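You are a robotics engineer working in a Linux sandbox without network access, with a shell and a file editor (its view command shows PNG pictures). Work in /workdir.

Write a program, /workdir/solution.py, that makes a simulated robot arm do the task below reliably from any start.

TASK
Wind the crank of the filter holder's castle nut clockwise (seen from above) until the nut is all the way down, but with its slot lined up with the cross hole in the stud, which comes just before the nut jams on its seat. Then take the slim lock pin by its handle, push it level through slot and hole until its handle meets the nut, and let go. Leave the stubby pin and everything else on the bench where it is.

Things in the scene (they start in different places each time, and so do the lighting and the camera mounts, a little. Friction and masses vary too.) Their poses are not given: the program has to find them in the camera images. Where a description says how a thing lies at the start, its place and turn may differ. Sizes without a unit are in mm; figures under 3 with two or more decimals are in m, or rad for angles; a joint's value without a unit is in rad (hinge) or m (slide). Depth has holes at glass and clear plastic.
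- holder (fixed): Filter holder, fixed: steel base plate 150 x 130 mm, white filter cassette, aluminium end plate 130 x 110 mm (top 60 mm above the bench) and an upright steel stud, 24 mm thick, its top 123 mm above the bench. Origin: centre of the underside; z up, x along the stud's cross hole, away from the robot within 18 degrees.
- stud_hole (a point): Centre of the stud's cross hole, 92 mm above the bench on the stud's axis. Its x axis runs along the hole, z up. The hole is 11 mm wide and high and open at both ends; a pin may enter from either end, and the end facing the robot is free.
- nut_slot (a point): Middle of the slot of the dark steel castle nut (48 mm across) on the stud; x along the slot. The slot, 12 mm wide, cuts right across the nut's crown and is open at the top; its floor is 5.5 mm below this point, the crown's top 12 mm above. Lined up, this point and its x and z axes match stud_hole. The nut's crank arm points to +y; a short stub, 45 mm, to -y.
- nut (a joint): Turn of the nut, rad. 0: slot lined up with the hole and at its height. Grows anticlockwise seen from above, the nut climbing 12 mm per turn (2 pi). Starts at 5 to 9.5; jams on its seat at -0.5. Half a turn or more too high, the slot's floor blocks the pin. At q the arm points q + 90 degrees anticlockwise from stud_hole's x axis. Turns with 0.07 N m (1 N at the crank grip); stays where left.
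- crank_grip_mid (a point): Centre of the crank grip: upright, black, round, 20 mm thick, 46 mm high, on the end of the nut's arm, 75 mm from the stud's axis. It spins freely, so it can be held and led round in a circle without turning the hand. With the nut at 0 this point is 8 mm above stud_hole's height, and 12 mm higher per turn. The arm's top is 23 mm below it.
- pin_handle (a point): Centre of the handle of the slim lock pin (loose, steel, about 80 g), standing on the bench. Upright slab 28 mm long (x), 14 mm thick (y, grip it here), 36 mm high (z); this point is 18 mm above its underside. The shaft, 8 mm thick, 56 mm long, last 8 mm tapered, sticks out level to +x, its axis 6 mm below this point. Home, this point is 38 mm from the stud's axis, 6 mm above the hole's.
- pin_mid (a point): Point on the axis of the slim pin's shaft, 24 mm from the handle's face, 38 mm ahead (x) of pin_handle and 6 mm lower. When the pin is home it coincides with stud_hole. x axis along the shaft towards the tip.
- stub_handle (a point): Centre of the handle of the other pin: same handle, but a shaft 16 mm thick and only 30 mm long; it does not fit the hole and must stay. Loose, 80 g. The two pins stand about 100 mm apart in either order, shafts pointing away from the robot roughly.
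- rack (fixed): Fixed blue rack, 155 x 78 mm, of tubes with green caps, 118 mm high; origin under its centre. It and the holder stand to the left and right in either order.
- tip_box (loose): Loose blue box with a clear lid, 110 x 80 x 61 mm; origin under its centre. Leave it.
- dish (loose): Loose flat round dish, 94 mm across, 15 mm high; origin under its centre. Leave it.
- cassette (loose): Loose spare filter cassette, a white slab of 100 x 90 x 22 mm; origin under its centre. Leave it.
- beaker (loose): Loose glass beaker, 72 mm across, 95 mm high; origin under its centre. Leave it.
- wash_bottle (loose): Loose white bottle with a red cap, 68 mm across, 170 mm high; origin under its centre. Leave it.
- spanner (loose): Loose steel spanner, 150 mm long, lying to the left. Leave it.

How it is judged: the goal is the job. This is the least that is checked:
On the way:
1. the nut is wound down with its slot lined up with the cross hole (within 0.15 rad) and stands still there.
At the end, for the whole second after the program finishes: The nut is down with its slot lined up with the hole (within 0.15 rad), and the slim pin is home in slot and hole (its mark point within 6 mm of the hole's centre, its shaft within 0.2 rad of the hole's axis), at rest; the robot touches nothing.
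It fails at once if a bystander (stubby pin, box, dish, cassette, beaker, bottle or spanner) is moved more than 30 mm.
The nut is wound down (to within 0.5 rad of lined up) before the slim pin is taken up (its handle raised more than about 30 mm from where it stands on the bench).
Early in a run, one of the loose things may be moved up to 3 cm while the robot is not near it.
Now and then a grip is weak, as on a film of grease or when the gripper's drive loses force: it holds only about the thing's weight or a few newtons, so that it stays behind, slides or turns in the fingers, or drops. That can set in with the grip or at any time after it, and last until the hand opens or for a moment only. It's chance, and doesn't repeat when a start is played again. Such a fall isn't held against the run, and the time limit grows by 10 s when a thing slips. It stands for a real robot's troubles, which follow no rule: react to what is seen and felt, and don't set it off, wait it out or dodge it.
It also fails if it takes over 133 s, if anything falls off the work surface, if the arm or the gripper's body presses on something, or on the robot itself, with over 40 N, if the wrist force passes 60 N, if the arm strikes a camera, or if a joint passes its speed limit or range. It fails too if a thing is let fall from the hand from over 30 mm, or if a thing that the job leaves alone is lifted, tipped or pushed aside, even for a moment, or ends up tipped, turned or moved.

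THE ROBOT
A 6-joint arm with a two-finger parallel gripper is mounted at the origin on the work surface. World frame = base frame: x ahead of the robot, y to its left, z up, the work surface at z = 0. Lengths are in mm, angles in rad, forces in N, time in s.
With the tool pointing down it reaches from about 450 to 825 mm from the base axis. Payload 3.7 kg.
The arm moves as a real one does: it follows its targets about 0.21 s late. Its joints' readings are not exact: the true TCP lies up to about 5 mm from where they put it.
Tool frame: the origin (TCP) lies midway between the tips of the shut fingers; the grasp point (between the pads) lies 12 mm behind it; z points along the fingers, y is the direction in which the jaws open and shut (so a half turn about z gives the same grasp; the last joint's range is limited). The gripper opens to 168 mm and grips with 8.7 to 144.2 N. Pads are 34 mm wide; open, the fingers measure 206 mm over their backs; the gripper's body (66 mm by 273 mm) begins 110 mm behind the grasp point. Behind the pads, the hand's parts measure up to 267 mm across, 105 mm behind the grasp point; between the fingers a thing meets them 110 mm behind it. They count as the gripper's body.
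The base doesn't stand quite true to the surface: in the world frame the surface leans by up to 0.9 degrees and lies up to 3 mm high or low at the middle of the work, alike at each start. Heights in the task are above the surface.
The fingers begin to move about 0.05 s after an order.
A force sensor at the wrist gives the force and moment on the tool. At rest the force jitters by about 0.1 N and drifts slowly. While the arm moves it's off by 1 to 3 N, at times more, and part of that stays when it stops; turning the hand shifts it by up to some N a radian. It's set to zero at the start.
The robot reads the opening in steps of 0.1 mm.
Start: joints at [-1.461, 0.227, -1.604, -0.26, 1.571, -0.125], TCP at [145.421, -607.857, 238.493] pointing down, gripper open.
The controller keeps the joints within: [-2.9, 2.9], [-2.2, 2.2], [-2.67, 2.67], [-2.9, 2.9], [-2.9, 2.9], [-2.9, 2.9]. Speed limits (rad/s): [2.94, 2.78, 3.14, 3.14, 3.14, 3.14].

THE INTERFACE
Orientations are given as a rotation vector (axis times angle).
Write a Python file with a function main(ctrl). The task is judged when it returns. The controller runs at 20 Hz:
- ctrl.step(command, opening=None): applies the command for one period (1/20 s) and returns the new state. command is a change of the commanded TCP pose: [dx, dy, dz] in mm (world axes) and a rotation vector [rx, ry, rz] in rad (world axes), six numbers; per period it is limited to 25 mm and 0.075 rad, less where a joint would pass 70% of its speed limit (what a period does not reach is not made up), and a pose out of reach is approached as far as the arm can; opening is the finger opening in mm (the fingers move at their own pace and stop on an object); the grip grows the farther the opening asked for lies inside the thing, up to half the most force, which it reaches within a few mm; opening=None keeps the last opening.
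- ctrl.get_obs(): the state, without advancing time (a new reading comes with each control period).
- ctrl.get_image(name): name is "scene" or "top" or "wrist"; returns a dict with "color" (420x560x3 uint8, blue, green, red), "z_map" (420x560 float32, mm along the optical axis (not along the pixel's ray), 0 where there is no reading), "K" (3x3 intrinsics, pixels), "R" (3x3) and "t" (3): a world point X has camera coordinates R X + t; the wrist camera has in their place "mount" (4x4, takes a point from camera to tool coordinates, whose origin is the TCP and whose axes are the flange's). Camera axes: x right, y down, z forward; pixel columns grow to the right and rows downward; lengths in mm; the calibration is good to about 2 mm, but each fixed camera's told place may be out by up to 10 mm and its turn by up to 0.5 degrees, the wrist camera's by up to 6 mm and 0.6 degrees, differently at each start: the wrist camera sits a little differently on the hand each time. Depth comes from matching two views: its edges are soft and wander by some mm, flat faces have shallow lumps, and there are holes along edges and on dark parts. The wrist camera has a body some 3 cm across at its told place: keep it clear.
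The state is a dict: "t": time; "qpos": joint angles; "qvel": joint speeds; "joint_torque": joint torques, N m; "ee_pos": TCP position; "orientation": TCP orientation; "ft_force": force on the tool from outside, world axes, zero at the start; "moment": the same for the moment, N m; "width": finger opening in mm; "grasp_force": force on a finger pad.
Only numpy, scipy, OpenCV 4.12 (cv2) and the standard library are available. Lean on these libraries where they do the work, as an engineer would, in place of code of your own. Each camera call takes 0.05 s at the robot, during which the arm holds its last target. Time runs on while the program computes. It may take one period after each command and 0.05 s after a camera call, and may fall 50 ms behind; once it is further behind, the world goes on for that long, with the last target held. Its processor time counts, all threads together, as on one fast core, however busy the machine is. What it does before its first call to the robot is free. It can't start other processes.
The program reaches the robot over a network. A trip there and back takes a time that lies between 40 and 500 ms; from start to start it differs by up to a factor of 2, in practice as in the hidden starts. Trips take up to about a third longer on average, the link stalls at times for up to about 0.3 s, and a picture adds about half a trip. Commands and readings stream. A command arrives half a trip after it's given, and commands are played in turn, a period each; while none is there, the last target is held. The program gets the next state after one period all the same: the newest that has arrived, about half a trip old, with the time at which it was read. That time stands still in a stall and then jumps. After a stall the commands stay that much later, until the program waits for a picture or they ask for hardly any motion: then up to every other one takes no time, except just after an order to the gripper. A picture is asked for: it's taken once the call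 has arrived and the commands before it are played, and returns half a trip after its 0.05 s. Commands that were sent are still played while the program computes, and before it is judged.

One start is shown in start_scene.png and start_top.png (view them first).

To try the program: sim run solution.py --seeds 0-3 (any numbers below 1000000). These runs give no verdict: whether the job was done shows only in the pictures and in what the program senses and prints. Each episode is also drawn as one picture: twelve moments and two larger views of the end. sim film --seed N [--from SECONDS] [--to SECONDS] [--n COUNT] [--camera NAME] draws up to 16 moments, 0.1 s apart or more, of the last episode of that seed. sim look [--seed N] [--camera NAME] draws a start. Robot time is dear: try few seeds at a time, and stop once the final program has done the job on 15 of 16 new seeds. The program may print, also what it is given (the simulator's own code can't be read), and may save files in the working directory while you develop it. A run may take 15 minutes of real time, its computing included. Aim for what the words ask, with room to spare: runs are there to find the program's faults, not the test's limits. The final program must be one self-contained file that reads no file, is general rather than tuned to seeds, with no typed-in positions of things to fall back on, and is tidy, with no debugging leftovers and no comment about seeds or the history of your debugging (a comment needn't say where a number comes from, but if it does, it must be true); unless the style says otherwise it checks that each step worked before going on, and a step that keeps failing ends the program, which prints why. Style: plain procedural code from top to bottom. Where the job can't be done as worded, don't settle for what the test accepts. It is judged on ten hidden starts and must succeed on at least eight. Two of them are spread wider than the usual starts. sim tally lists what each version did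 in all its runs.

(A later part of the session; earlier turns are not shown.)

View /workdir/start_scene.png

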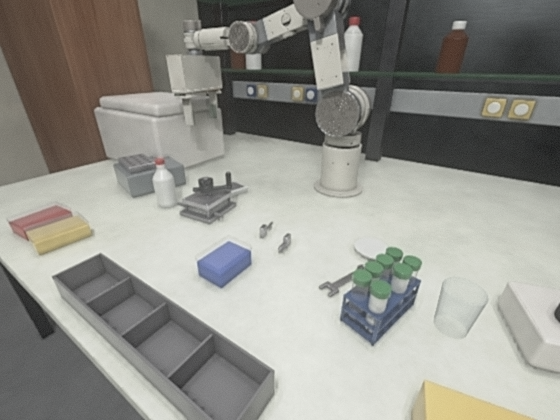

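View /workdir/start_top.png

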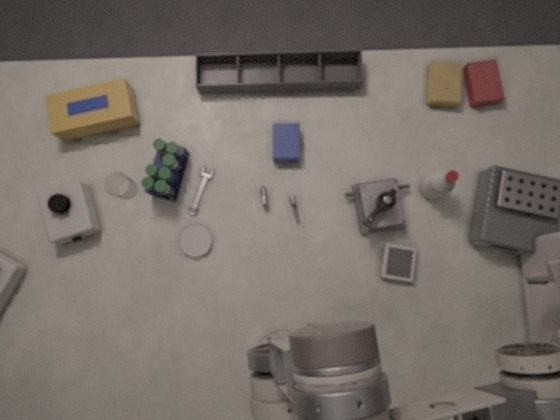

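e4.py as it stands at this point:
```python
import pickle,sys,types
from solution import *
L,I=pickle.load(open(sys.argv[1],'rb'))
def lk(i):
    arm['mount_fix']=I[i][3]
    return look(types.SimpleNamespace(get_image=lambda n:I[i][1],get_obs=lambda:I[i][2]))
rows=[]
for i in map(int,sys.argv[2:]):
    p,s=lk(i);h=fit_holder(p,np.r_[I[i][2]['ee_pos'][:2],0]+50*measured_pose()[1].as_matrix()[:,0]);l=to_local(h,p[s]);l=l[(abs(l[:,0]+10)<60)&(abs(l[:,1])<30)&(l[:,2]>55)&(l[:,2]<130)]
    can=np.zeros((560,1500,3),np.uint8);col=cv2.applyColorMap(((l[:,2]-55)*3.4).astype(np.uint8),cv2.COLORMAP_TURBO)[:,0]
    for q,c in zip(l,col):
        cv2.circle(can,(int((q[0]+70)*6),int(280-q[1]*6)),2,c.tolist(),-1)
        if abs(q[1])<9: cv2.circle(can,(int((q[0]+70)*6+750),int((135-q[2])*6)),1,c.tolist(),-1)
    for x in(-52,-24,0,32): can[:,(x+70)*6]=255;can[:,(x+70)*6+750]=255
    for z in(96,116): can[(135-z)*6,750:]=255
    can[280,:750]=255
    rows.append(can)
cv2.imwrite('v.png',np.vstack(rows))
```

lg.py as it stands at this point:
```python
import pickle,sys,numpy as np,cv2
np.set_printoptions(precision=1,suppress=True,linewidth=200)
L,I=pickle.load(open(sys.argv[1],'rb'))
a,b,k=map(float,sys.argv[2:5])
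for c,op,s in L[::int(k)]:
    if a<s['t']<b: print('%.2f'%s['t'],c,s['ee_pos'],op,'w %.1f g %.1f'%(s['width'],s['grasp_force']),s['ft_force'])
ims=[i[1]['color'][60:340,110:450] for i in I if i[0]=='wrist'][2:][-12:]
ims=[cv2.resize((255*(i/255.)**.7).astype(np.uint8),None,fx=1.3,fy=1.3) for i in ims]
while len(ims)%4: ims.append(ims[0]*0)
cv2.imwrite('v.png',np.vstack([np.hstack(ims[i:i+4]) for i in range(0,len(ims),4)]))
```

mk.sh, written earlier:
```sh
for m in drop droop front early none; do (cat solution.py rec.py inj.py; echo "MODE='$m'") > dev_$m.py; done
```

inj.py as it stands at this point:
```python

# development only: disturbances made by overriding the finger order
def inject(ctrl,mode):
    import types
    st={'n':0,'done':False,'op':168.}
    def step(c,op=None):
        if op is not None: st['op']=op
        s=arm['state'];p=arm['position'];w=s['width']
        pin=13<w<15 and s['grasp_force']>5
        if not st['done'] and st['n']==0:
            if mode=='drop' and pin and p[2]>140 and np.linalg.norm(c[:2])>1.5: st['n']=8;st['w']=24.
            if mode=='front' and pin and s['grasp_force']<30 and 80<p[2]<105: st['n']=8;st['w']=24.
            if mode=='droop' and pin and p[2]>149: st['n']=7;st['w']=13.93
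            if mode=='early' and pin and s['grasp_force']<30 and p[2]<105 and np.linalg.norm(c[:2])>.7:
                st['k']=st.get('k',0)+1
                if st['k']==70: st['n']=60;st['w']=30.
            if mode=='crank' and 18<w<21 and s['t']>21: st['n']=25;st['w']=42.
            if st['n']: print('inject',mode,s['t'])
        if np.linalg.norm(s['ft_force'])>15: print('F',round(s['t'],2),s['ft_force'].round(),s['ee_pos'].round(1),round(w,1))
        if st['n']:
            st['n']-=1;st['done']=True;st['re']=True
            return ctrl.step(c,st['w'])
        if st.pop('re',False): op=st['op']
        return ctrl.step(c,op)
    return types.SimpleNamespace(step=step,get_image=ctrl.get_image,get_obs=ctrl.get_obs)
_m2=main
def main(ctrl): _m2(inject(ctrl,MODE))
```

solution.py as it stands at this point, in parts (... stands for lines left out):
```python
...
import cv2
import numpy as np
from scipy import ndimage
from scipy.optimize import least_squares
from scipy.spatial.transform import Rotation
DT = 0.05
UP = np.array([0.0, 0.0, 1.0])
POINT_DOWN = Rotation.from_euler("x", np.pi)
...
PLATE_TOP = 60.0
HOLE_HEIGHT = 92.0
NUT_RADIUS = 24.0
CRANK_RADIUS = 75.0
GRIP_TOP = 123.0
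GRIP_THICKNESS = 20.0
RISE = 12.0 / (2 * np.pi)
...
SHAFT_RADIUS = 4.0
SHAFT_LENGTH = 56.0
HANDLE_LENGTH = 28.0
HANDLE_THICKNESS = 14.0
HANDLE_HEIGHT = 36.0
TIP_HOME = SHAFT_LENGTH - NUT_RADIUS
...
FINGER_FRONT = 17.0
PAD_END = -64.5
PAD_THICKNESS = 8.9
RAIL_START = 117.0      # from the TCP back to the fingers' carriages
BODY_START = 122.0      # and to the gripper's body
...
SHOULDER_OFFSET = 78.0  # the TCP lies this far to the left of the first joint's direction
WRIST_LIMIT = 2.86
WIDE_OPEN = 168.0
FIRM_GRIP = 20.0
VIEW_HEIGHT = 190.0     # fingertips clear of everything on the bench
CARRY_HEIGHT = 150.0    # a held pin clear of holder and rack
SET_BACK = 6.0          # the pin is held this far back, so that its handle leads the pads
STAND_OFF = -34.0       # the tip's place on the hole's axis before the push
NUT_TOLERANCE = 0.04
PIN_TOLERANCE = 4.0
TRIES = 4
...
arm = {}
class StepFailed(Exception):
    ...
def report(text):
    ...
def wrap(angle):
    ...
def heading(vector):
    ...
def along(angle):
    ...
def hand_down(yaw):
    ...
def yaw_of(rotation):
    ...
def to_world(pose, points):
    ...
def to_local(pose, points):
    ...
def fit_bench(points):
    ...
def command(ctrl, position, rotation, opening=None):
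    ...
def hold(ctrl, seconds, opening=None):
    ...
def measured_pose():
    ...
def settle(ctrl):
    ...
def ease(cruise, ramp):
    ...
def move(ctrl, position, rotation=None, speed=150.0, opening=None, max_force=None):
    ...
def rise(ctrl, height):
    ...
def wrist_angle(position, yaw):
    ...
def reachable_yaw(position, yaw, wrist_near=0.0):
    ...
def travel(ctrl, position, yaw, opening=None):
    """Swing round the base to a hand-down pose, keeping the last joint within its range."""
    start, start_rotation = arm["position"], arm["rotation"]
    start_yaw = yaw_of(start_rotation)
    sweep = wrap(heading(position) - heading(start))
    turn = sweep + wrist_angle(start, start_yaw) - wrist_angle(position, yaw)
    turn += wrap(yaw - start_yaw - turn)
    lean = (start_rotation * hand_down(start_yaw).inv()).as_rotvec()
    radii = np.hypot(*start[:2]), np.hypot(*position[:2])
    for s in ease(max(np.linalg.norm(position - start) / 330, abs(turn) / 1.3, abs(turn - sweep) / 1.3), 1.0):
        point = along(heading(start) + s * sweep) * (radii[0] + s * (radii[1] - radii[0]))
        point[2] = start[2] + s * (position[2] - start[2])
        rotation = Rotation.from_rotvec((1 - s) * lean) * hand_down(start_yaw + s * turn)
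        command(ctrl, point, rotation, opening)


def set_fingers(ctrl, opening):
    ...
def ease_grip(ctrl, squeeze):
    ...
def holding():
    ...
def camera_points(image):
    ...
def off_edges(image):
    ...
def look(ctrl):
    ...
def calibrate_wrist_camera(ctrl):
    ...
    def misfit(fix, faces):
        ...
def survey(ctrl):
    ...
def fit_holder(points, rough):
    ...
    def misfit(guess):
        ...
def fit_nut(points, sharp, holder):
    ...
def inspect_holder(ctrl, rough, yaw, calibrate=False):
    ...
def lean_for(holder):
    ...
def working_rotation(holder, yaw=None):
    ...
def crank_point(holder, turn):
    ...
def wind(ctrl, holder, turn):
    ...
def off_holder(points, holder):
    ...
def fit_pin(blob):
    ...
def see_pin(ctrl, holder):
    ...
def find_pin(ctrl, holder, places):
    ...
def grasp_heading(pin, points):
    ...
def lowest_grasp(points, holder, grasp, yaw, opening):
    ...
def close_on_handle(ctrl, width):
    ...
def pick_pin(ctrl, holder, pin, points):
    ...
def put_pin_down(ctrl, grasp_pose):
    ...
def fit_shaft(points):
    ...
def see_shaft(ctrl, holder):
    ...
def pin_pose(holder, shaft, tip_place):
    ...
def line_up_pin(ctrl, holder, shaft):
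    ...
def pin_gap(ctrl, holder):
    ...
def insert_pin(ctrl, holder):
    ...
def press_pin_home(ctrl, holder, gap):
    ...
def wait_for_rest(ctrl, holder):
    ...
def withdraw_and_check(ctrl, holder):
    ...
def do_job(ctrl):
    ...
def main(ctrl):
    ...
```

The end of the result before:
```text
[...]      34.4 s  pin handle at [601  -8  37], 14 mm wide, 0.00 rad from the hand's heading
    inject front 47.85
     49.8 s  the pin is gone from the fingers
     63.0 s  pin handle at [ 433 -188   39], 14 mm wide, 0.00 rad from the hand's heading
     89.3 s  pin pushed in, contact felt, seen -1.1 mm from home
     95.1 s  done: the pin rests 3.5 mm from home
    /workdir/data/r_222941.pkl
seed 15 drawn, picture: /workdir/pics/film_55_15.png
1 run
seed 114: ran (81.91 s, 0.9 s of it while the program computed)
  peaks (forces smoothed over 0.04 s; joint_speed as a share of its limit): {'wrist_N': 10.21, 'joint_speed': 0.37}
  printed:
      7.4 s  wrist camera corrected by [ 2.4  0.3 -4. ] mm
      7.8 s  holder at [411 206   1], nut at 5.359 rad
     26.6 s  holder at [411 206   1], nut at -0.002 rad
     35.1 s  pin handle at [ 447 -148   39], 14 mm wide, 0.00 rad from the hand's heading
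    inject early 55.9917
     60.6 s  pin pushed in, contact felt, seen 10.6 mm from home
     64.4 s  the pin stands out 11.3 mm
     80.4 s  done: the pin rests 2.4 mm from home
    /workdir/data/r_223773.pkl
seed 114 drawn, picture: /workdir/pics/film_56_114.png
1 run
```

```bash
cd /workdir; python3 e4.py data/r_222941.pkl -4 -1; cp v.png v2.png; python3 e4.py data/r_222069.pkl -1; python3 -c "
import cv2,numpy as np;cv2.imwrite('v.png',np.vstack([cv2.imread('v2.png'),cv2.imread('v.png')]))"
python3 lg.py data/r_222069.pkl 44.6 45.8 2 >o.txt; cat o.txt; python3 e4.py data/r_222069.pkl -1; python3 -c "
import cv2,numpy as np;cv2.imwrite('v.png',np.vstack([cv2.imread('v2.png'),cv2.imread('v.png')]))"
```

View /workdir/v.png

```text
44.67 [ 571.2 -136.8  150. ] [ 571.8 -137.1  133. ] None w 13.7 g 54.1 [-0.4 -0.1 -0.5]
44.77 [ 571.2 -136.8  150. ] [ 571.8 -137.2  141.4] None w 13.7 g 54.1 [-0.7  0.3 -0.4]
44.87 [ 571.2 -136.8  150. ] [ 571.7 -137.1  145.7] None w 14.0 g 5.7 [-0.6  0.4 -0.1]
44.98 [ 571.2 -136.8  150. ] [ 571.3 -137.   148. ] None w 14.0 g 2.5 [-0.8  0.3 -0.8]
45.07 [ 571.2 -136.8  150. ] [ 571.1 -136.9  148.7] None w 14.0 g 2.5 [-0.6  0.4 -1.3]
45.17 [ 571.2 -136.8  150. ] [ 571.  -136.8  149. ] None w 14.0 g 2.5 [-0.9  0.2 -1.1]
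45.27 [ 571.2 -136.8  150. ] [ 571.  -136.8  149.3] None w 13.7 g 54.1 [-0.8  0.3 -1. ]
```

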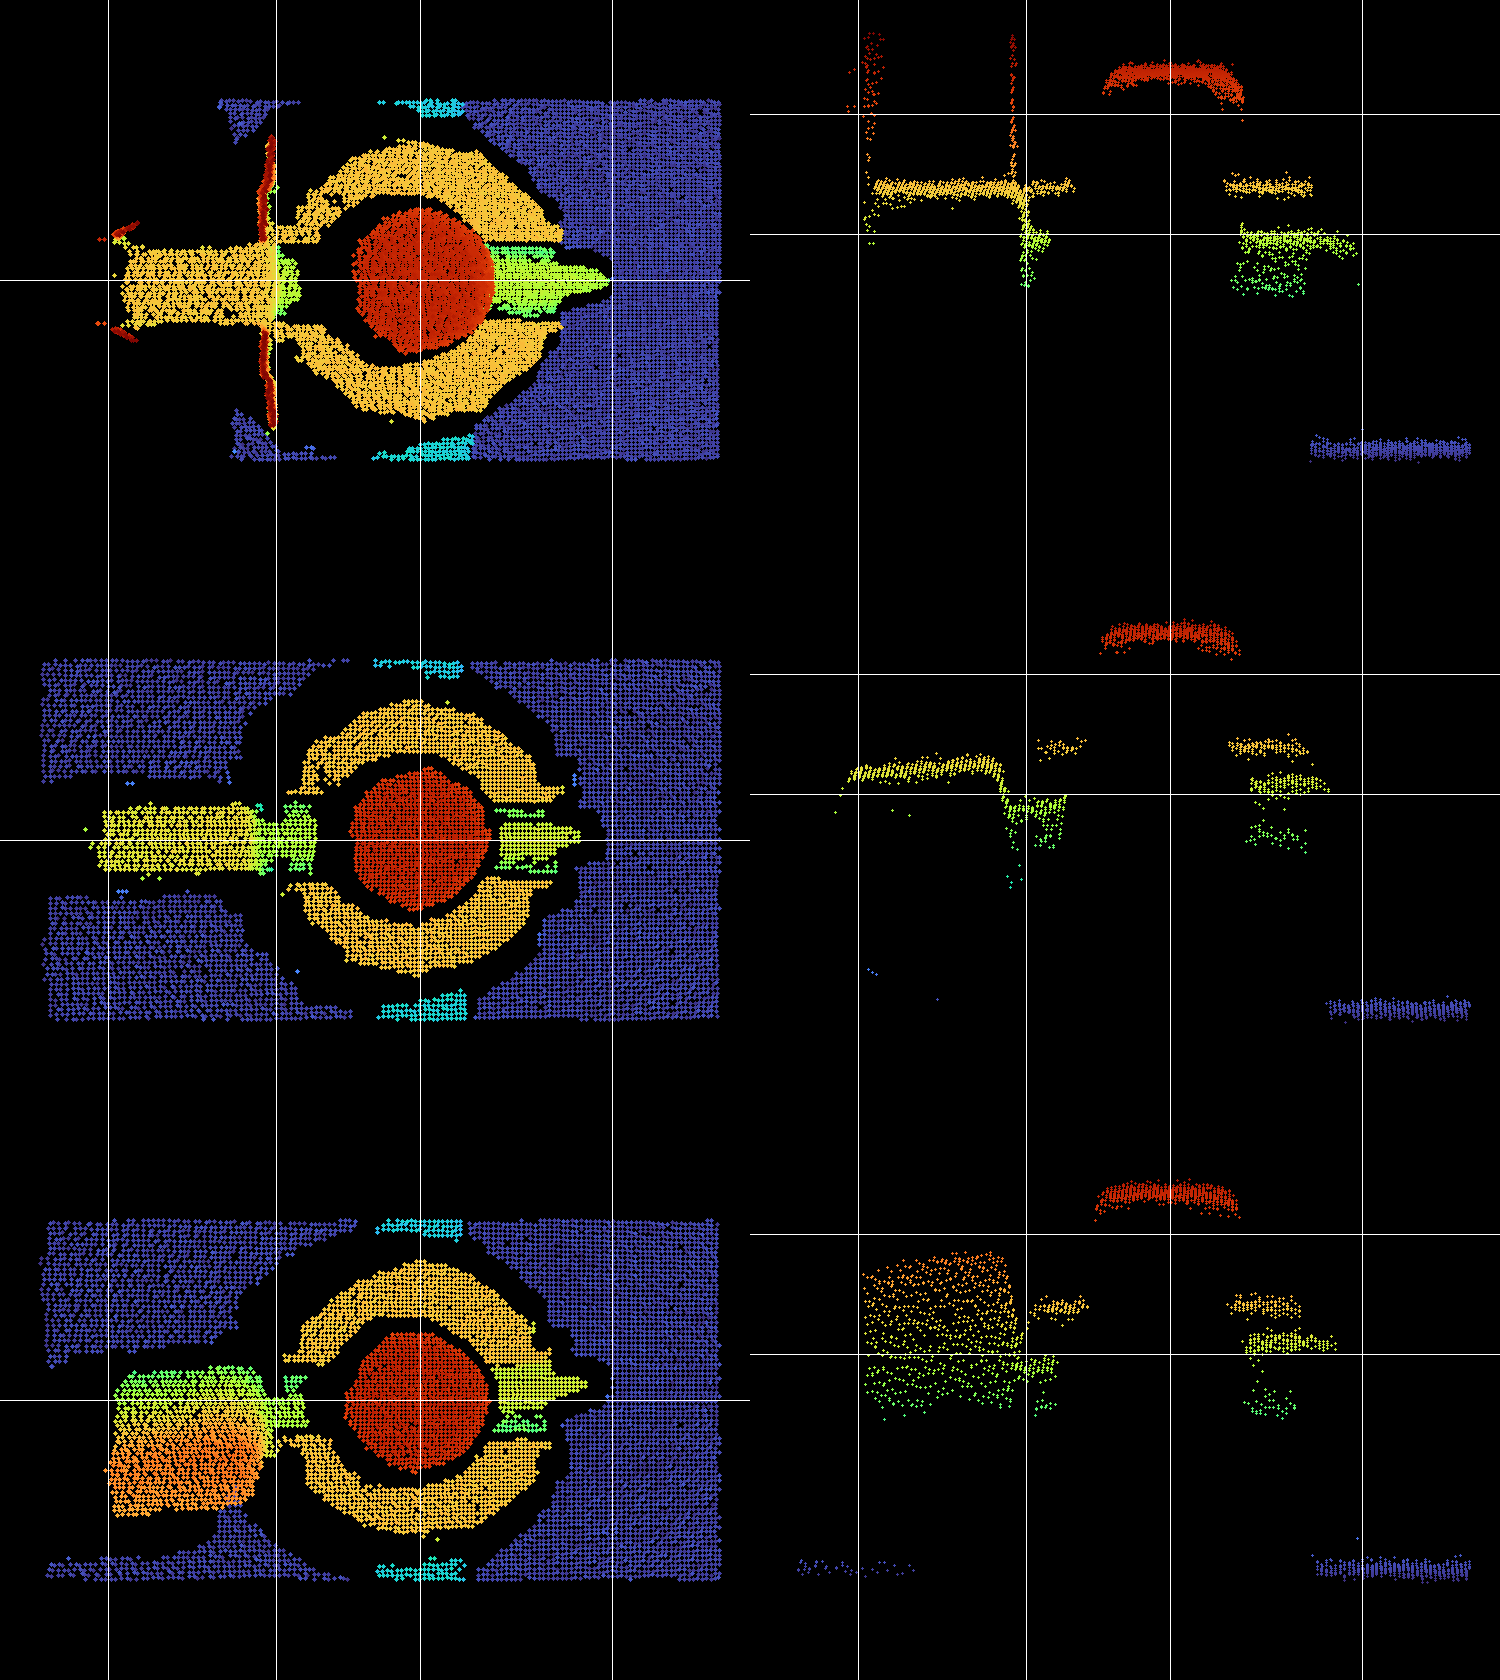

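```bash
cd /workdir; sed -i "s/st\['n'\]=7;st\['w'\]=13.93/st['n']=8;st['w']=13.975/" inj.py; sh mk.sh; cat >> dev_droop.py <<'E'
_fs=fit_shaft;_n=[0]
def fit_shaft(p):
    _n[0]+=1;r=_fs(p)
    if _n[0]==1: print('real fit',r);return None
    return r
E
sim run dev_droop.py --seeds 11; sed -n '1,75p;330,700p' solution.py
```

```text
seed 11: ran (93.48 s, 0.98 s of it while the program computed)
  peaks (forces smoothed over 0.04 s; joint_speed as a share of its limit): {'wrist_N': 9.53, 'joint_speed': 0.38}
  printed:
      6.5 s  wrist camera corrected by [ 5.9 -1.9 -3.6] mm
      7.1 s  holder at [ 390 -339    3], nut at 7.309 rad
     28.4 s  holder at [ 390 -339    3], nut at -0.014 rad
     40.3 s  pin handle at [576 -66  37], 14 mm wide, 0.00 rad from the hand's heading
    inject droop 47.375
    real fit (array([73.97724923, -0.21435567,  4.58151635]), array([ 0.99999851,  0.        , -0.00172658]))
     48.9 s  the pin has shifted in the fingers
     61.7 s  pin handle at [575 -65  37], 14 mm wide, 0.00 rad from the hand's heading
     86.3 s  pin pushed in, contact felt, seen -0.8 mm from home
     91.9 s  done: the pin rests 1.1 mm from home
    /workdir/data/r_224843.pkl
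seed 11 drawn, picture: /workdir/pics/film_57_11.png
1 run
"""Wind the castle nut down until its slot lines up, then lock it with the slim pin.

Lengths are in mm, angles in rad, forces in N. A pose is a pair (position, Rotation).
"""
import cv2
import numpy as np
from scipy import ndimage
from scipy.optimize import least_squares
from scipy.spatial.transform import Rotation

DT = 0.05
UP = np.array([0.0, 0.0, 1.0])
POINT_DOWN = Rotation.from_euler("x", np.pi)

# Holder and nut; heights are above the bench, with the nut lined up.
PLATE_TOP = 60.0
HOLE_HEIGHT = 92.0
NUT_RADIUS = 24.0
CRANK_RADIUS = 75.0
GRIP_TOP = 123.0
GRIP_THICKNESS = 20.0
RISE = 12.0 / (2 * np.pi)

# Slim pin.
SHAFT_RADIUS = 4.0
SHAFT_LENGTH = 56.0
HANDLE_LENGTH = 28.0
HANDLE_THICKNESS = 14.0
HANDLE_HEIGHT = 36.0
TIP_HOME = SHAFT_LENGTH - NUT_RADIUS

# Fingers in the tool frame: their front face, the pads' rear end, the pads' thickness.
FINGER_FRONT = 17.0
PAD_END = -64.5
PAD_THICKNESS = 8.9
RAIL_START = 117.0      # from the TCP back to the fingers' carriages
BODY_START = 122.0      # and to the gripper's body

# Arm.
SHOULDER_OFFSET = 78.0  # the TCP lies this far to the left of the first joint's direction
WRIST_LIMIT = 2.86
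WIDE_OPEN = 168.0
FIRM_GRIP = 20.0

VIEW_HEIGHT = 190.0     # fingertips clear of everything on the bench
CARRY_HEIGHT = 150.0    # a held pin clear of holder and rack
SET_BACK = 6.0          # the pin is held this far back, so that its handle leads the pads
STAND_OFF = -34.0       # the tip's place on the hole's axis before the push
NUT_TOLERANCE = 0.04
PIN_TOLERANCE = 4.0
TRIES = 4

# Commanded pose, newest state, width of the firm grip and the wrist camera's mount correction.
arm = {}


class StepFailed(Exception):
    """A step of the job cannot be completed."""


def report(text):
    print(f"{arm['state']['t']:5.1f} s  {text}")


# ---------------------------------------------------------------- geometry

def wrap(angle):
    return (angle + np.pi) % (2 * np.pi) - np.pi


def heading(vector):
    return np.arctan2(vector[1], vector[0])


def along(angle):
    centre, _, angle = cv2.minAreaRect(local[plate][:, :2].astype(np.float32))
    fit = min((least_squares(misfit, [*centre, np.radians(angle + turn), 2.0], loss="soft_l1")
               for turn in (0, 90)), key=lambda result: result.cost)
    if np.median(np.abs(fit.fun)) > 1.2 or abs(fit.x[3] - 2) > 2.5:
        return None
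    yaw = fit.x[2] + (np.pi if along(fit.x[2]) @ rough < 0 else 0)
    origin = np.r_[fit.x[:2], np.median(height[plate]) - PLATE_TOP]
    return to_world(bench, origin), bench[1] * Rotation.from_euler("z", yaw)


def fit_nut(points, sharp, holder):
    """Turn of the nut: the crank's direction gives the angle, its height the whole turns."""
    local = to_local(holder, points[sharp])
    radius, height = np.hypot(local[:, 0], local[:, 1]), local[:, 2]
    grip = local[(np.abs(radius - CRANK_RADIUS) < 12) & (height > GRIP_TOP - 8) & (height < GRIP_TOP + 30)]
    if len(grip) < 25:
        return None
    top = np.percentile(grip[:, 2], 70)
    angle = heading(np.median(grip[grip[:, 2] > top - 3], axis=0))
    crank = local[(radius > 30) & (radius < 62) & (np.abs(height - (top - 46)) < 4)]
    crank = crank[(np.abs(crank @ along(angle + np.pi / 2)) < 13) & (crank @ along(angle) > 0)]
    if len(crank) < 100:
        return None
    angle += wrap(heading(crank.mean(axis=0)) - angle) / 2
    by_height = (top - GRIP_TOP) / RISE
    disagreement = wrap(angle - np.pi / 2 - by_height)
    return by_height + disagreement if abs(disagreement) < 2.2 else None


def inspect_holder(ctrl, rough, yaw, calibrate=False):
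    """Look at the holder from above; returns its frame and the nut's turn."""
    for attempt in range(TRIES):
        rise(ctrl, VIEW_HEIGHT)
        view_yaw = yaw + 0.3 * attempt * (-1) ** attempt
        travel(ctrl, rough * [1, 1, 0] - 35 * along(view_yaw) + UP * VIEW_HEIGHT, view_yaw, WIDE_OPEN)
        settle(ctrl)
        if calibrate and attempt == 0:
            calibrate_wrist_camera(ctrl)
        points, sharp = look(ctrl)
        holder = fit_holder(points, rough)
        turn = fit_nut(points, sharp, holder) if holder else None
        if turn is not None:
            report(f"holder at {holder[0].round().astype(int)}, nut at {turn:.3f} rad")
            return holder, turn
    raise StepFailed("cannot make out the holder and its crank")


def lean_for(holder):
    """Lean of the fingers towards the base, so as to reach a holder that stands close to it."""
    return 0.1 if np.hypot(*holder[0][:2]) < 490 else 0.0


def working_rotation(holder, yaw=None):
    """Hand square to the bench but for that lean, heading along the hole unless yaw is given."""
    turn = 0.0 if yaw is None else yaw - yaw_of(holder[1])
    return holder[1] * Rotation.from_euler("ZY", [turn, lean_for(holder)]) * POINT_DOWN


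def crank_point(holder, turn):
    """Where the TCP holds the crank grip at this turn of the nut."""
    return to_world(holder, CRANK_RADIUS * along(turn + np.pi / 2) + UP * (GRIP_TOP - 26 + RISE * turn))


def wind(ctrl, holder, turn):
    """Take the crank grip and lead it round to the lined-up turn, giving way to side forces."""
    rotation = working_rotation(holder)
    grip = crank_point(holder, turn)
    opening = GRIP_THICKNESS + 24
    move(ctrl, np.r_[grip[:2], arm["position"][2]], rotation, opening=opening)
    settle(ctrl)
    if not move(ctrl, grip, speed=60.0, max_force=12.0):
        report("touched something on the way down to the crank")
        return
    rest_force = arm["state"]["ft_force"]
    if abs(set_fingers(ctrl, GRIP_THICKNESS - 1.5) - GRIP_THICKNESS) > 4 or not holding():
        report("missed the crank")
        set_fingers(ctrl, opening)
        return

    give = np.zeros(3)
    slack = 0
    for target in np.r_[turn * (1 - ease(0.3 + abs(turn) / 0.8, 0.9)), np.zeros(14)]:
        state = command(ctrl, crank_point(holder, target) + give, rotation)
        force = state["ft_force"] - rest_force
        for axis in (along(heading(state["ee_pos"] - give - holder[0])), UP):
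            load = force @ axis
            give = give + 0.015 * (load - np.clip(load, -3, 3)) * axis
        slack = 0 if holding() else slack + 1
        if slack > 4 or np.linalg.norm(force) > 22 or np.linalg.norm(give) > 12:
            report("the crank has slipped" if slack > 4 else "the crank resists")
            break
    set_fingers(ctrl, opening)


# ---------------------------------------------------------------- finding and taking the pin

def off_holder(points, holder):
    """Mask of the points that do not belong to the holder or its lined-up nut."""
    x, y, z = np.moveaxis(to_local(holder, points), -1, 0)
    own = (np.abs(x) < 68) & (np.abs(y) < 58) & (z < PLATE_TOP + 4)
    own |= (np.abs(x) < 79) & (np.abs(y) < 69) & (z < 20)
    own |= np.hypot(x, y) < NUT_RADIUS + 5
    own |= (np.abs(x) < 16) & (y > -50) & (y < 90) & (z > PLATE_TOP)
    return ~own


def fit_pin(blob):
    """Handle (middle of its top), heading and handle width if the blob is the slim pin."""
    flat = blob[:, :2] - blob[:, :2].mean(axis=0)
    axis = np.linalg.eigh(flat.T @ flat)[1][:, 1]
    reach = flat @ axis
    if not 68 < np.ptp(reach) < 98:
        return None
    if np.sum(reach > reach.max() - 22) > np.sum(reach < reach.min() + 22):
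        axis, reach = -axis, -reach
    shaft = blob[reach > reach.max() - 42]
    if len(shaft) < 30:
        return None
    spread, axes = np.linalg.eigh(np.cov(shaft.T))
    if np.sqrt(spread[1]) > 3.0:
        return None
    yaw = heading(axes[:, 2] * np.sign(axes[:2, 2] @ axis))
    reach, side = blob @ along(yaw), blob @ along(yaw + np.pi / 2)
    handle = reach < reach.min() + HANDLE_LENGTH - 2
    if handle.sum() < 60:
        return None
    top = np.percentile(blob[handle, 2], 80)
    handle &= blob[:, 2] > top - 8
    ends, sides = np.percentile(reach[handle], [2, 98]), np.percentile(side[handle], [2, 98])
    if not (np.ptp(ends) > 14 and 7 < np.ptp(sides) < 44):
        return None
    middle = (ends[0] + 12.5) * along(yaw) + sides.mean() * along(yaw + np.pi / 2) + top * UP
    return middle, yaw, max(np.ptp(sides) + 3, HANDLE_THICKNESS)


def see_pin(ctrl, holder):
    """One wrist picture: the slim pin if it is in full view, and all the points below the hand."""
    settle(ctrl)
    points, sharp = look(ctrl)
    seen = sharp & (points[..., 2] < arm["position"][2] - 12)
    raised = seen & (to_local(fit_bench(points), points)[..., 2] > 7) & off_holder(points, holder)
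    things = points[raised]
    # A blob next to something much higher, or to the picture's edge, may be partly hidden.
    beside = ndimage.maximum_filter(np.nan_to_num(points[..., 2]), 9, mode="constant", cval=1e3)[raised]
    for cell in (6.0, 4.0, 2.0) if len(things) else ():
        cells = ((things[:, :2] - things[:, :2].min(axis=0)) / cell).astype(int)
        grid = np.zeros(cells.max(axis=0) + 1, bool)
        grid[tuple(cells.T)] = True
        labels = ndimage.label(grid, np.ones((3, 3)))[0][tuple(cells.T)]
        sizes = np.bincount(labels)
        for label in np.flatnonzero((sizes > 150) & (sizes < 4000)):
            blob = labels == label
            pin = fit_pin(things[blob])
            if pin and beside[blob].max() < pin[0][2] + 60:
                return pin, points[seen]
    return None, points[seen]


def find_pin(ctrl, holder, places):
    """Look from where the hand is, then over the likely places, until the slim pin is seen."""
    rise(ctrl, CARRY_HEIGHT)
    hold(ctrl, 0.3, max(arm["state"]["width"], 60.0))
    pin, points = see_pin(ctrl, holder)
    for place, shift in [(place, 0) for place in places] + [(places[0], -110), (places[0], 110)]:
        if pin:
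            break
        rise(ctrl, VIEW_HEIGHT)
        yaw = heading(place)
        radius = np.clip(np.hypot(*place[:2]) - 40 + shift, 340, 780)
        travel(ctrl, radius * along(yaw) + UP * VIEW_HEIGHT, yaw, WIDE_OPEN)
        pin, points = see_pin(ctrl, holder)
    if not pin:
        raise StepFailed("cannot find the slim pin")
    return pin, points


def grasp_heading(pin, points):
    """The hand's heading for the grasp.

    Where the last joint falls short of the pin's heading, the closing jaws turn the pin by
    the rest: the lesser way, unless the shaft would come close to something.
    """
    handle, pin_yaw, width = pin
    options = sorted((reachable_yaw(handle, pin_yaw, near) for near in (-1.0, 1.0)),
                     key=lambda yaw: abs(yaw - pin_yaw))
    x, y, z = to_local((handle, Rotation.from_euler("z", pin_yaw)), points).T
    others = points[(z > -28) & ~((x > -20) & (x < 76) & (np.abs(y) < width / 2 + 4)), :2]
    for yaw in options:
        shaft = handle + np.outer([30, 45, 60, 70], along(yaw))
        if abs(yaw - pin_yaw) < 0.6 and all(np.sum(np.linalg.norm(others - point[:2], axis=1) < 11) < 5
                                            for point in shaft):
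            return yaw
    return options[0]


def lowest_grasp(points, holder, grasp, yaw, opening):
    """Lowest TCP height at which fingers and hand stay clear of what is beneath them."""
    frame = grasp, hand_down(yaw)
    x, y, _ = np.abs(to_local(frame, points).T)
    under_fingers = points[(x < FINGER_FRONT + 1) & (np.abs(y - opening / 2 - 9) < 9), 2]
    floor = np.percentile(under_fingers, 97) + 2 if len(under_fingers) else holder[0][2] + 4

    # The hand may hide the stud and the crank grip from the camera, so they are added.
    posts = [[12 * np.cos(a), y + 12 * np.sin(a), GRIP_TOP] for y in (0, CRANK_RADIUS) for a in range(6)]
    tall = np.vstack([points[off_holder(points, holder)], to_world(holder, np.array(posts))])
    x, y, _ = np.abs(to_local(frame, tall).T)
    for half_span, start in ((opening / 2 + 55, RAIL_START), (142, BODY_START)):
        floor = max(floor, tall[(x < 48) & (y < half_span), 2].max(initial=0) + 3 - start)
    return floor + 25 * lean_for(holder)


def close_on_handle(ctrl, width):
    """Grip the handle, across its height if it lies on its side; grip anew if that feels weak."""
    for size in (HANDLE_HEIGHT, HANDLE_THICKNESS):
        for _ in range(TRIES if size < width + 8 else 0):
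            arm["firm_width"] = set_fingers(ctrl, size - 1.5)
            if not holding():
                break
            if arm["state"]["grasp_force"] > FIRM_GRIP:
                return True
            report(f"the grip is weak, {arm['state']['grasp_force']:.1f} N")
            set_fingers(ctrl, size + 10)
    return False


def pick_pin(ctrl, holder, pin, points):
    """Take the pin by its handle and lift it. Returns the hand's pose at the grasp, or None."""
    above = np.r_[pin[0][:2], CARRY_HEIGHT]
    travel(ctrl, above, grasp_heading(pin, points), 60.0)
    pin, points = see_pin(ctrl, holder)
    if not pin:
        report("lost sight of the pin")
        return None
    handle, pin_yaw, width = pin
    yaw = reachable_yaw(handle, pin_yaw, arm["state"]["qpos"][5])
    opening = width + HANDLE_LENGTH * abs(np.sin(yaw - pin_yaw)) + 10
    grasp = handle - SET_BACK * along(yaw)
    grasp[2] = max(handle[2] - 20, lowest_grasp(points, holder, grasp, yaw, opening))
    report(f"pin handle at {handle.round().astype(int)}, {width:.0f} mm wide, {yaw - pin_yaw:.2f} rad from the hand's heading")
    if grasp[2] > handle[2] - 6:
        report("no room for the hand at the pin's handle")
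        return None

    rotation = working_rotation(holder, yaw)
    move(ctrl, np.r_[grasp[:2], arm["position"][2]], rotation, opening=opening)
    move(ctrl, np.r_[grasp[:2], handle[2] + 15])
    settle(ctrl)
    if np.linalg.norm(arm["state"]["ee_pos"] - arm["position"]) > 4:
        raise StepFailed("the pin lies out of the arm's reach")
    if not move(ctrl, grasp, speed=30.0, max_force=10.0):
        report("touched something on the way down to the pin")
        return None
    if not close_on_handle(ctrl, width):
        report("got no hold of the pin")
        set_fingers(ctrl, opening)
        return None
    move(ctrl, np.r_[grasp[:2], CARRY_HEIGHT], speed=120.0)
    return grasp, rotation


def put_pin_down(ctrl, grasp_pose):
    """Set the held pin down where it was taken; a drooping pin pivots level in the light grip."""
    grasp, rotation = grasp_pose
    ahead = grasp + rotation.apply([35.0, 0.0, -75.0])
    rise(ctrl, CARRY_HEIGHT)
    travel(ctrl, np.r_[ahead[:2], CARRY_HEIGHT], reachable_yaw(ahead, yaw_of(rotation)))
    ease_grip(ctrl, 0.0)
    move(ctrl, ahead, rotation, speed=60.0, max_force=15.0)
    move(ctrl, grasp, speed=35.0, max_force=20.0)
    set_fingers(ctrl, arm["firm_width"] + 12)


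# ---------------------------------------------------------------- inserting the pin

def fit_shaft(points):
    """Tip and direction of the shaft in the tool frame; None unless the pin sits well in the hand."""
    x, y, z = points.T
    points = points[(x > FINGER_FRONT + 12) & (x < 95) & (np.abs(y) < 16) & (np.abs(z) < 30)]
    if len(points) < 80:
        return None
    end = points[:, 0].max() + 1.5
    body = points[(points[:, 0] < end - 8) & (points[:, 0] > end - SHAFT_LENGTH + 8)]
    if len(body) < 50 or body[:, 1].std() > 3:
        return None
    side = body[:, 1].mean()
    ridge = body[np.abs(body[:, 1] - side) < 1.5]
    if len(ridge) < 20:
        return None
    slope, top = np.polyfit(ridge[:, 0] - end, ridge[:, 2], 1)
    if not -0.22 < slope < 0.12 or end < SHAFT_LENGTH + FINGER_FRONT - 4:
        return None
    return np.array([end, side, top + SHAFT_RADIUS]), np.array([1, 0, slope]) / np.hypot(1, slope)


def see_shaft(ctrl, holder):
    """One wrist picture: the held pin's shaft (or None) and the holder's frame, refined if in view."""
    settle(ctrl)
    points, sharp = look(ctrl)
    holder = fit_holder(points, holder[0]) or holder
    points = points[sharp & off_holder(points, holder)]
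    shaft = fit_shaft(to_local(measured_pose(), points)) if holding() else None
    if not shaft:
        report("the pin has shifted in the fingers" if holding() else "the pin is gone from the fingers")
    return shaft, holder


def pin_pose(holder, shaft, tip_place):
    """Hand pose that lays the shaft along the hole, its tip tip_place beyond the stud's axis."""
    tip, direction = shaft
    rotation = holder[1] * POINT_DOWN * Rotation.align_vectors([[1, 0, 0]], [direction])[0]
    return to_world(holder, np.array([tip_place, 0, HOLE_HEIGHT])) - rotation.apply(tip), rotation


def line_up_pin(ctrl, holder, shaft):
    """Bring the tip in front of the slot, going by pictures that show both. None if that fails."""
    for _ in range(TRIES):
        if not move(ctrl, *pin_pose(holder, shaft, STAND_OFF), speed=50.0, max_force=12.0):
            report("touched something in front of the slot")
            return None
        shaft, holder = see_shaft(ctrl, holder)
        if not shaft:
            return None
        error = to_local(holder, to_world(measured_pose(), shaft[0])) - [STAND_OFF, 0, HOLE_HEIGHT]
        if np.abs(error[1:]).max() < 1.2:
            move(ctrl, *pin_pose(holder, shaft, STAND_OFF))
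            return shaft, holder
    report("the pin does not keep still in the fingers")
    return None


def pin_gap(ctrl, holder):
    """How far the pin is short of home, from a wrist picture; None if it is not in the hole."""
    settle(ctrl)
    points, sharp = look(ctrl)
    holder = fit_holder(points, holder[0]) or holder
    x, y, z = to_local(holder, points[sharp]).T
    in_slot = (np.abs(y) < 3.5) & (np.abs(z - HOLE_HEIGHT - 4) < 6)
    tip = x[in_slot & (x > 14) & (x < TIP_HOME + 4)]
    if len(tip) > 8:
        return TIP_HOME - tip.max() - 2
    rear = x[(np.abs(y) < 10) & (np.abs(z - HOLE_HEIGHT - 8) < 20) & (x > -100) & (x < -NUT_RADIUS - 5)]
    if np.sum(in_slot & (x > -NUT_RADIUS) & (x < -14)) > 8 and len(rear) > 30:
        gap = -np.percentile(rear, 1) - NUT_RADIUS - HANDLE_LENGTH
        return gap if gap < 38 else None
    return None


def insert_pin(ctrl, holder):
    """Carry the lifted pin to the nut and push it in until its handle meets the nut."""
    shaft, _ = see_shaft(ctrl, holder)
    if not shaft:
        return False
    position, _ = pin_pose(holder, shaft, STAND_OFF)
    travel(ctrl, np.r_[position[:2], CARRY_HEIGHT], yaw_of(holder[1]))
    shaft, holder = see_shaft(ctrl, holder)
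    if not shaft:
        return False
    ease_grip(ctrl, 0.2)    # a blocked pin then slides in the fingers before the wrist is overloaded
    for _ in range(2):
        lined_up = line_up_pin(ctrl, holder, shaft)
        if not lined_up:
            return False
        shaft, holder = lined_up
        met = False
        if move(ctrl, *pin_pose(holder, shaft, TIP_HOME - 1.5), speed=16.0, max_force=8.0):
            met = not move(ctrl, *pin_pose(holder, shaft, TIP_HOME + 3.5), speed=1.5, max_force=2.5)
        gap = pin_gap(ctrl, holder)
        if gap is not None and (gap < 15 or not holding()):
            report(f"pin pushed in, {'contact felt' if met else 'no contact felt'}, seen {gap:.1f} mm from home")
            return True
        report("the pin did not go in")
```

```bash
cd /workdir; python3 - <<'E'
s=open('solution.py').read()
def rep(a,b,n=1):
    global s
    assert s.count(a)==n,(a,s.count(a))
    s=s.replace(a,b)
rep("SET_BACK = 6.0 ","SET_BACK = 7.5 ")
rep("FINGER_FRONT - 4:","FINGER_FRONT - 1:")
rep('''class StepFailed(Exception):
    """A step of the job cannot be completed."""


''','')
s=s.replace("StepFailed","RuntimeError")
rep('''    report(f"pin handle at {handle.round().astype(int)}, {width:.0f} mm wide, {yaw - pin_yaw:.2f} rad from the hand's heading")''','''    report(f"pin handle at {handle.round().astype(int)}, {width:.0f} mm wide, hand askew by {yaw - pin_yaw:.2f} rad")''')
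rep('''    turn += wrap(yaw - start_yaw - turn)
''','')
rep("# Fingers in the tool frame: their front face, the pads' rear end, the pads' thickness.","# Hand, in the tool frame: the fingers' front face, the pads' rear end, the pads' thickness.")
open('solution.py','w').write(s)
E
awk 'length>120' solution.py; python3 -m pyflakes solution.py 2>&1 | head -3; sim run solution.py --seeds 200-203
```

```text
seed 200: ran (63.73 s, 0.82 s of it while the program computed)
  peaks (forces smoothed over 0.04 s; joint_speed as a share of its limit): {'wrist_N': 10.96, 'joint_speed': 0.26}
  printed:
      6.5 s  wrist camera corrected by [ 0.1  2.2 -4.2] mm
      7.0 s  holder at [ 524 -222    1], nut at 7.014 rad
     27.4 s  holder at [ 524 -222    1], nut at -0.006 rad
     34.1 s  pin handle at [450  73  36], 14 mm wide, hand askew by 0.00 rad
     57.1 s  pin pushed in, contact felt, seen -0.3 mm from home
     62.3 s  done: the pin rests 1.2 mm from home
seed 201: ran (73.68 s, 0.88 s of it while the program computed)
  peaks (forces smoothed over 0.04 s; joint_speed as a share of its limit): {'wrist_N': 9.45, 'joint_speed': 0.41}
  printed:
      7.7 s  wrist camera corrected by [ 1.8  1.3 -3.9] mm
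      8.6 s  holder at [ 513 -336    2], nut at 5.951 rad
     29.2 s  holder at [ 512 -336    2], nut at -0.015 rad
     38.6 s  pin handle at [434  74  37], 14 mm wide, hand askew by 0.00 rad
     65.5 s  pin pushed in, contact felt, seen -0.2 mm from home
     72.1 s  done: the pin rests 2.0 mm from home
seed 202: ran (72.52 s, 0.96 s of it while the program computed)
  peaks (forces smoothed over 0.04 s; joint_speed as a share of its limit): {'wrist_N': 8.72, 'joint_speed': 0.23}
  printed:
      7.5 s  wrist camera corrected by [ 5.6  2.8 -3.8] mm
      8.3 s  holder at [ 427 -324    3], nut at 7.016 rad
     30.3 s  holder at [ 427 -323    3], nut at -0.001 rad
     38.7 s  pin handle at [ 532 -100   37], 14 mm wide, hand askew by 0.00 rad
     64.5 s  pin pushed in, contact felt, seen -1.0 mm from home
     71.0 s  done: the pin rests 0.8 mm from home
seed 203: ran (80.16 s, 0.62 s of it while the program computed)
  peaks (forces smoothed over 0.04 s; joint_speed as a share of its limit): {'wrist_N': 10.04, 'joint_speed': 0.41}
  printed:
      6.8 s  wrist camera corrected by [ 2.1 -0.3 -7. ] mm
      7.5 s  holder at [ 480 -336    3], nut at 5.124 rad
     26.3 s  holder at [ 480 -336    3], nut at -0.009 rad
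     34.7 s  pin handle at [557 -36  37], 14 mm wide, hand askew by 0.00 rad
     43.6 s  the pin is gone from the fingers
     47.5 s  pin handle at [555 -36  37], 14 mm wide, hand askew by 0.00 rad
     72.8 s  pin pushed in, contact felt, seen -0.7 mm from home
     78.7 s  done: the pin rests 1.2 mm from home
seed 200 drawn, picture: /workdir/pics/film_61_200.png
seed 201 drawn, picture: /workdir/pics/film_61_201.png
seed 202 drawn, picture: /workdir/pics/film_61_202.png
seed 203 drawn, picture: /workdir/pics/film_61_203.png
4 run
```

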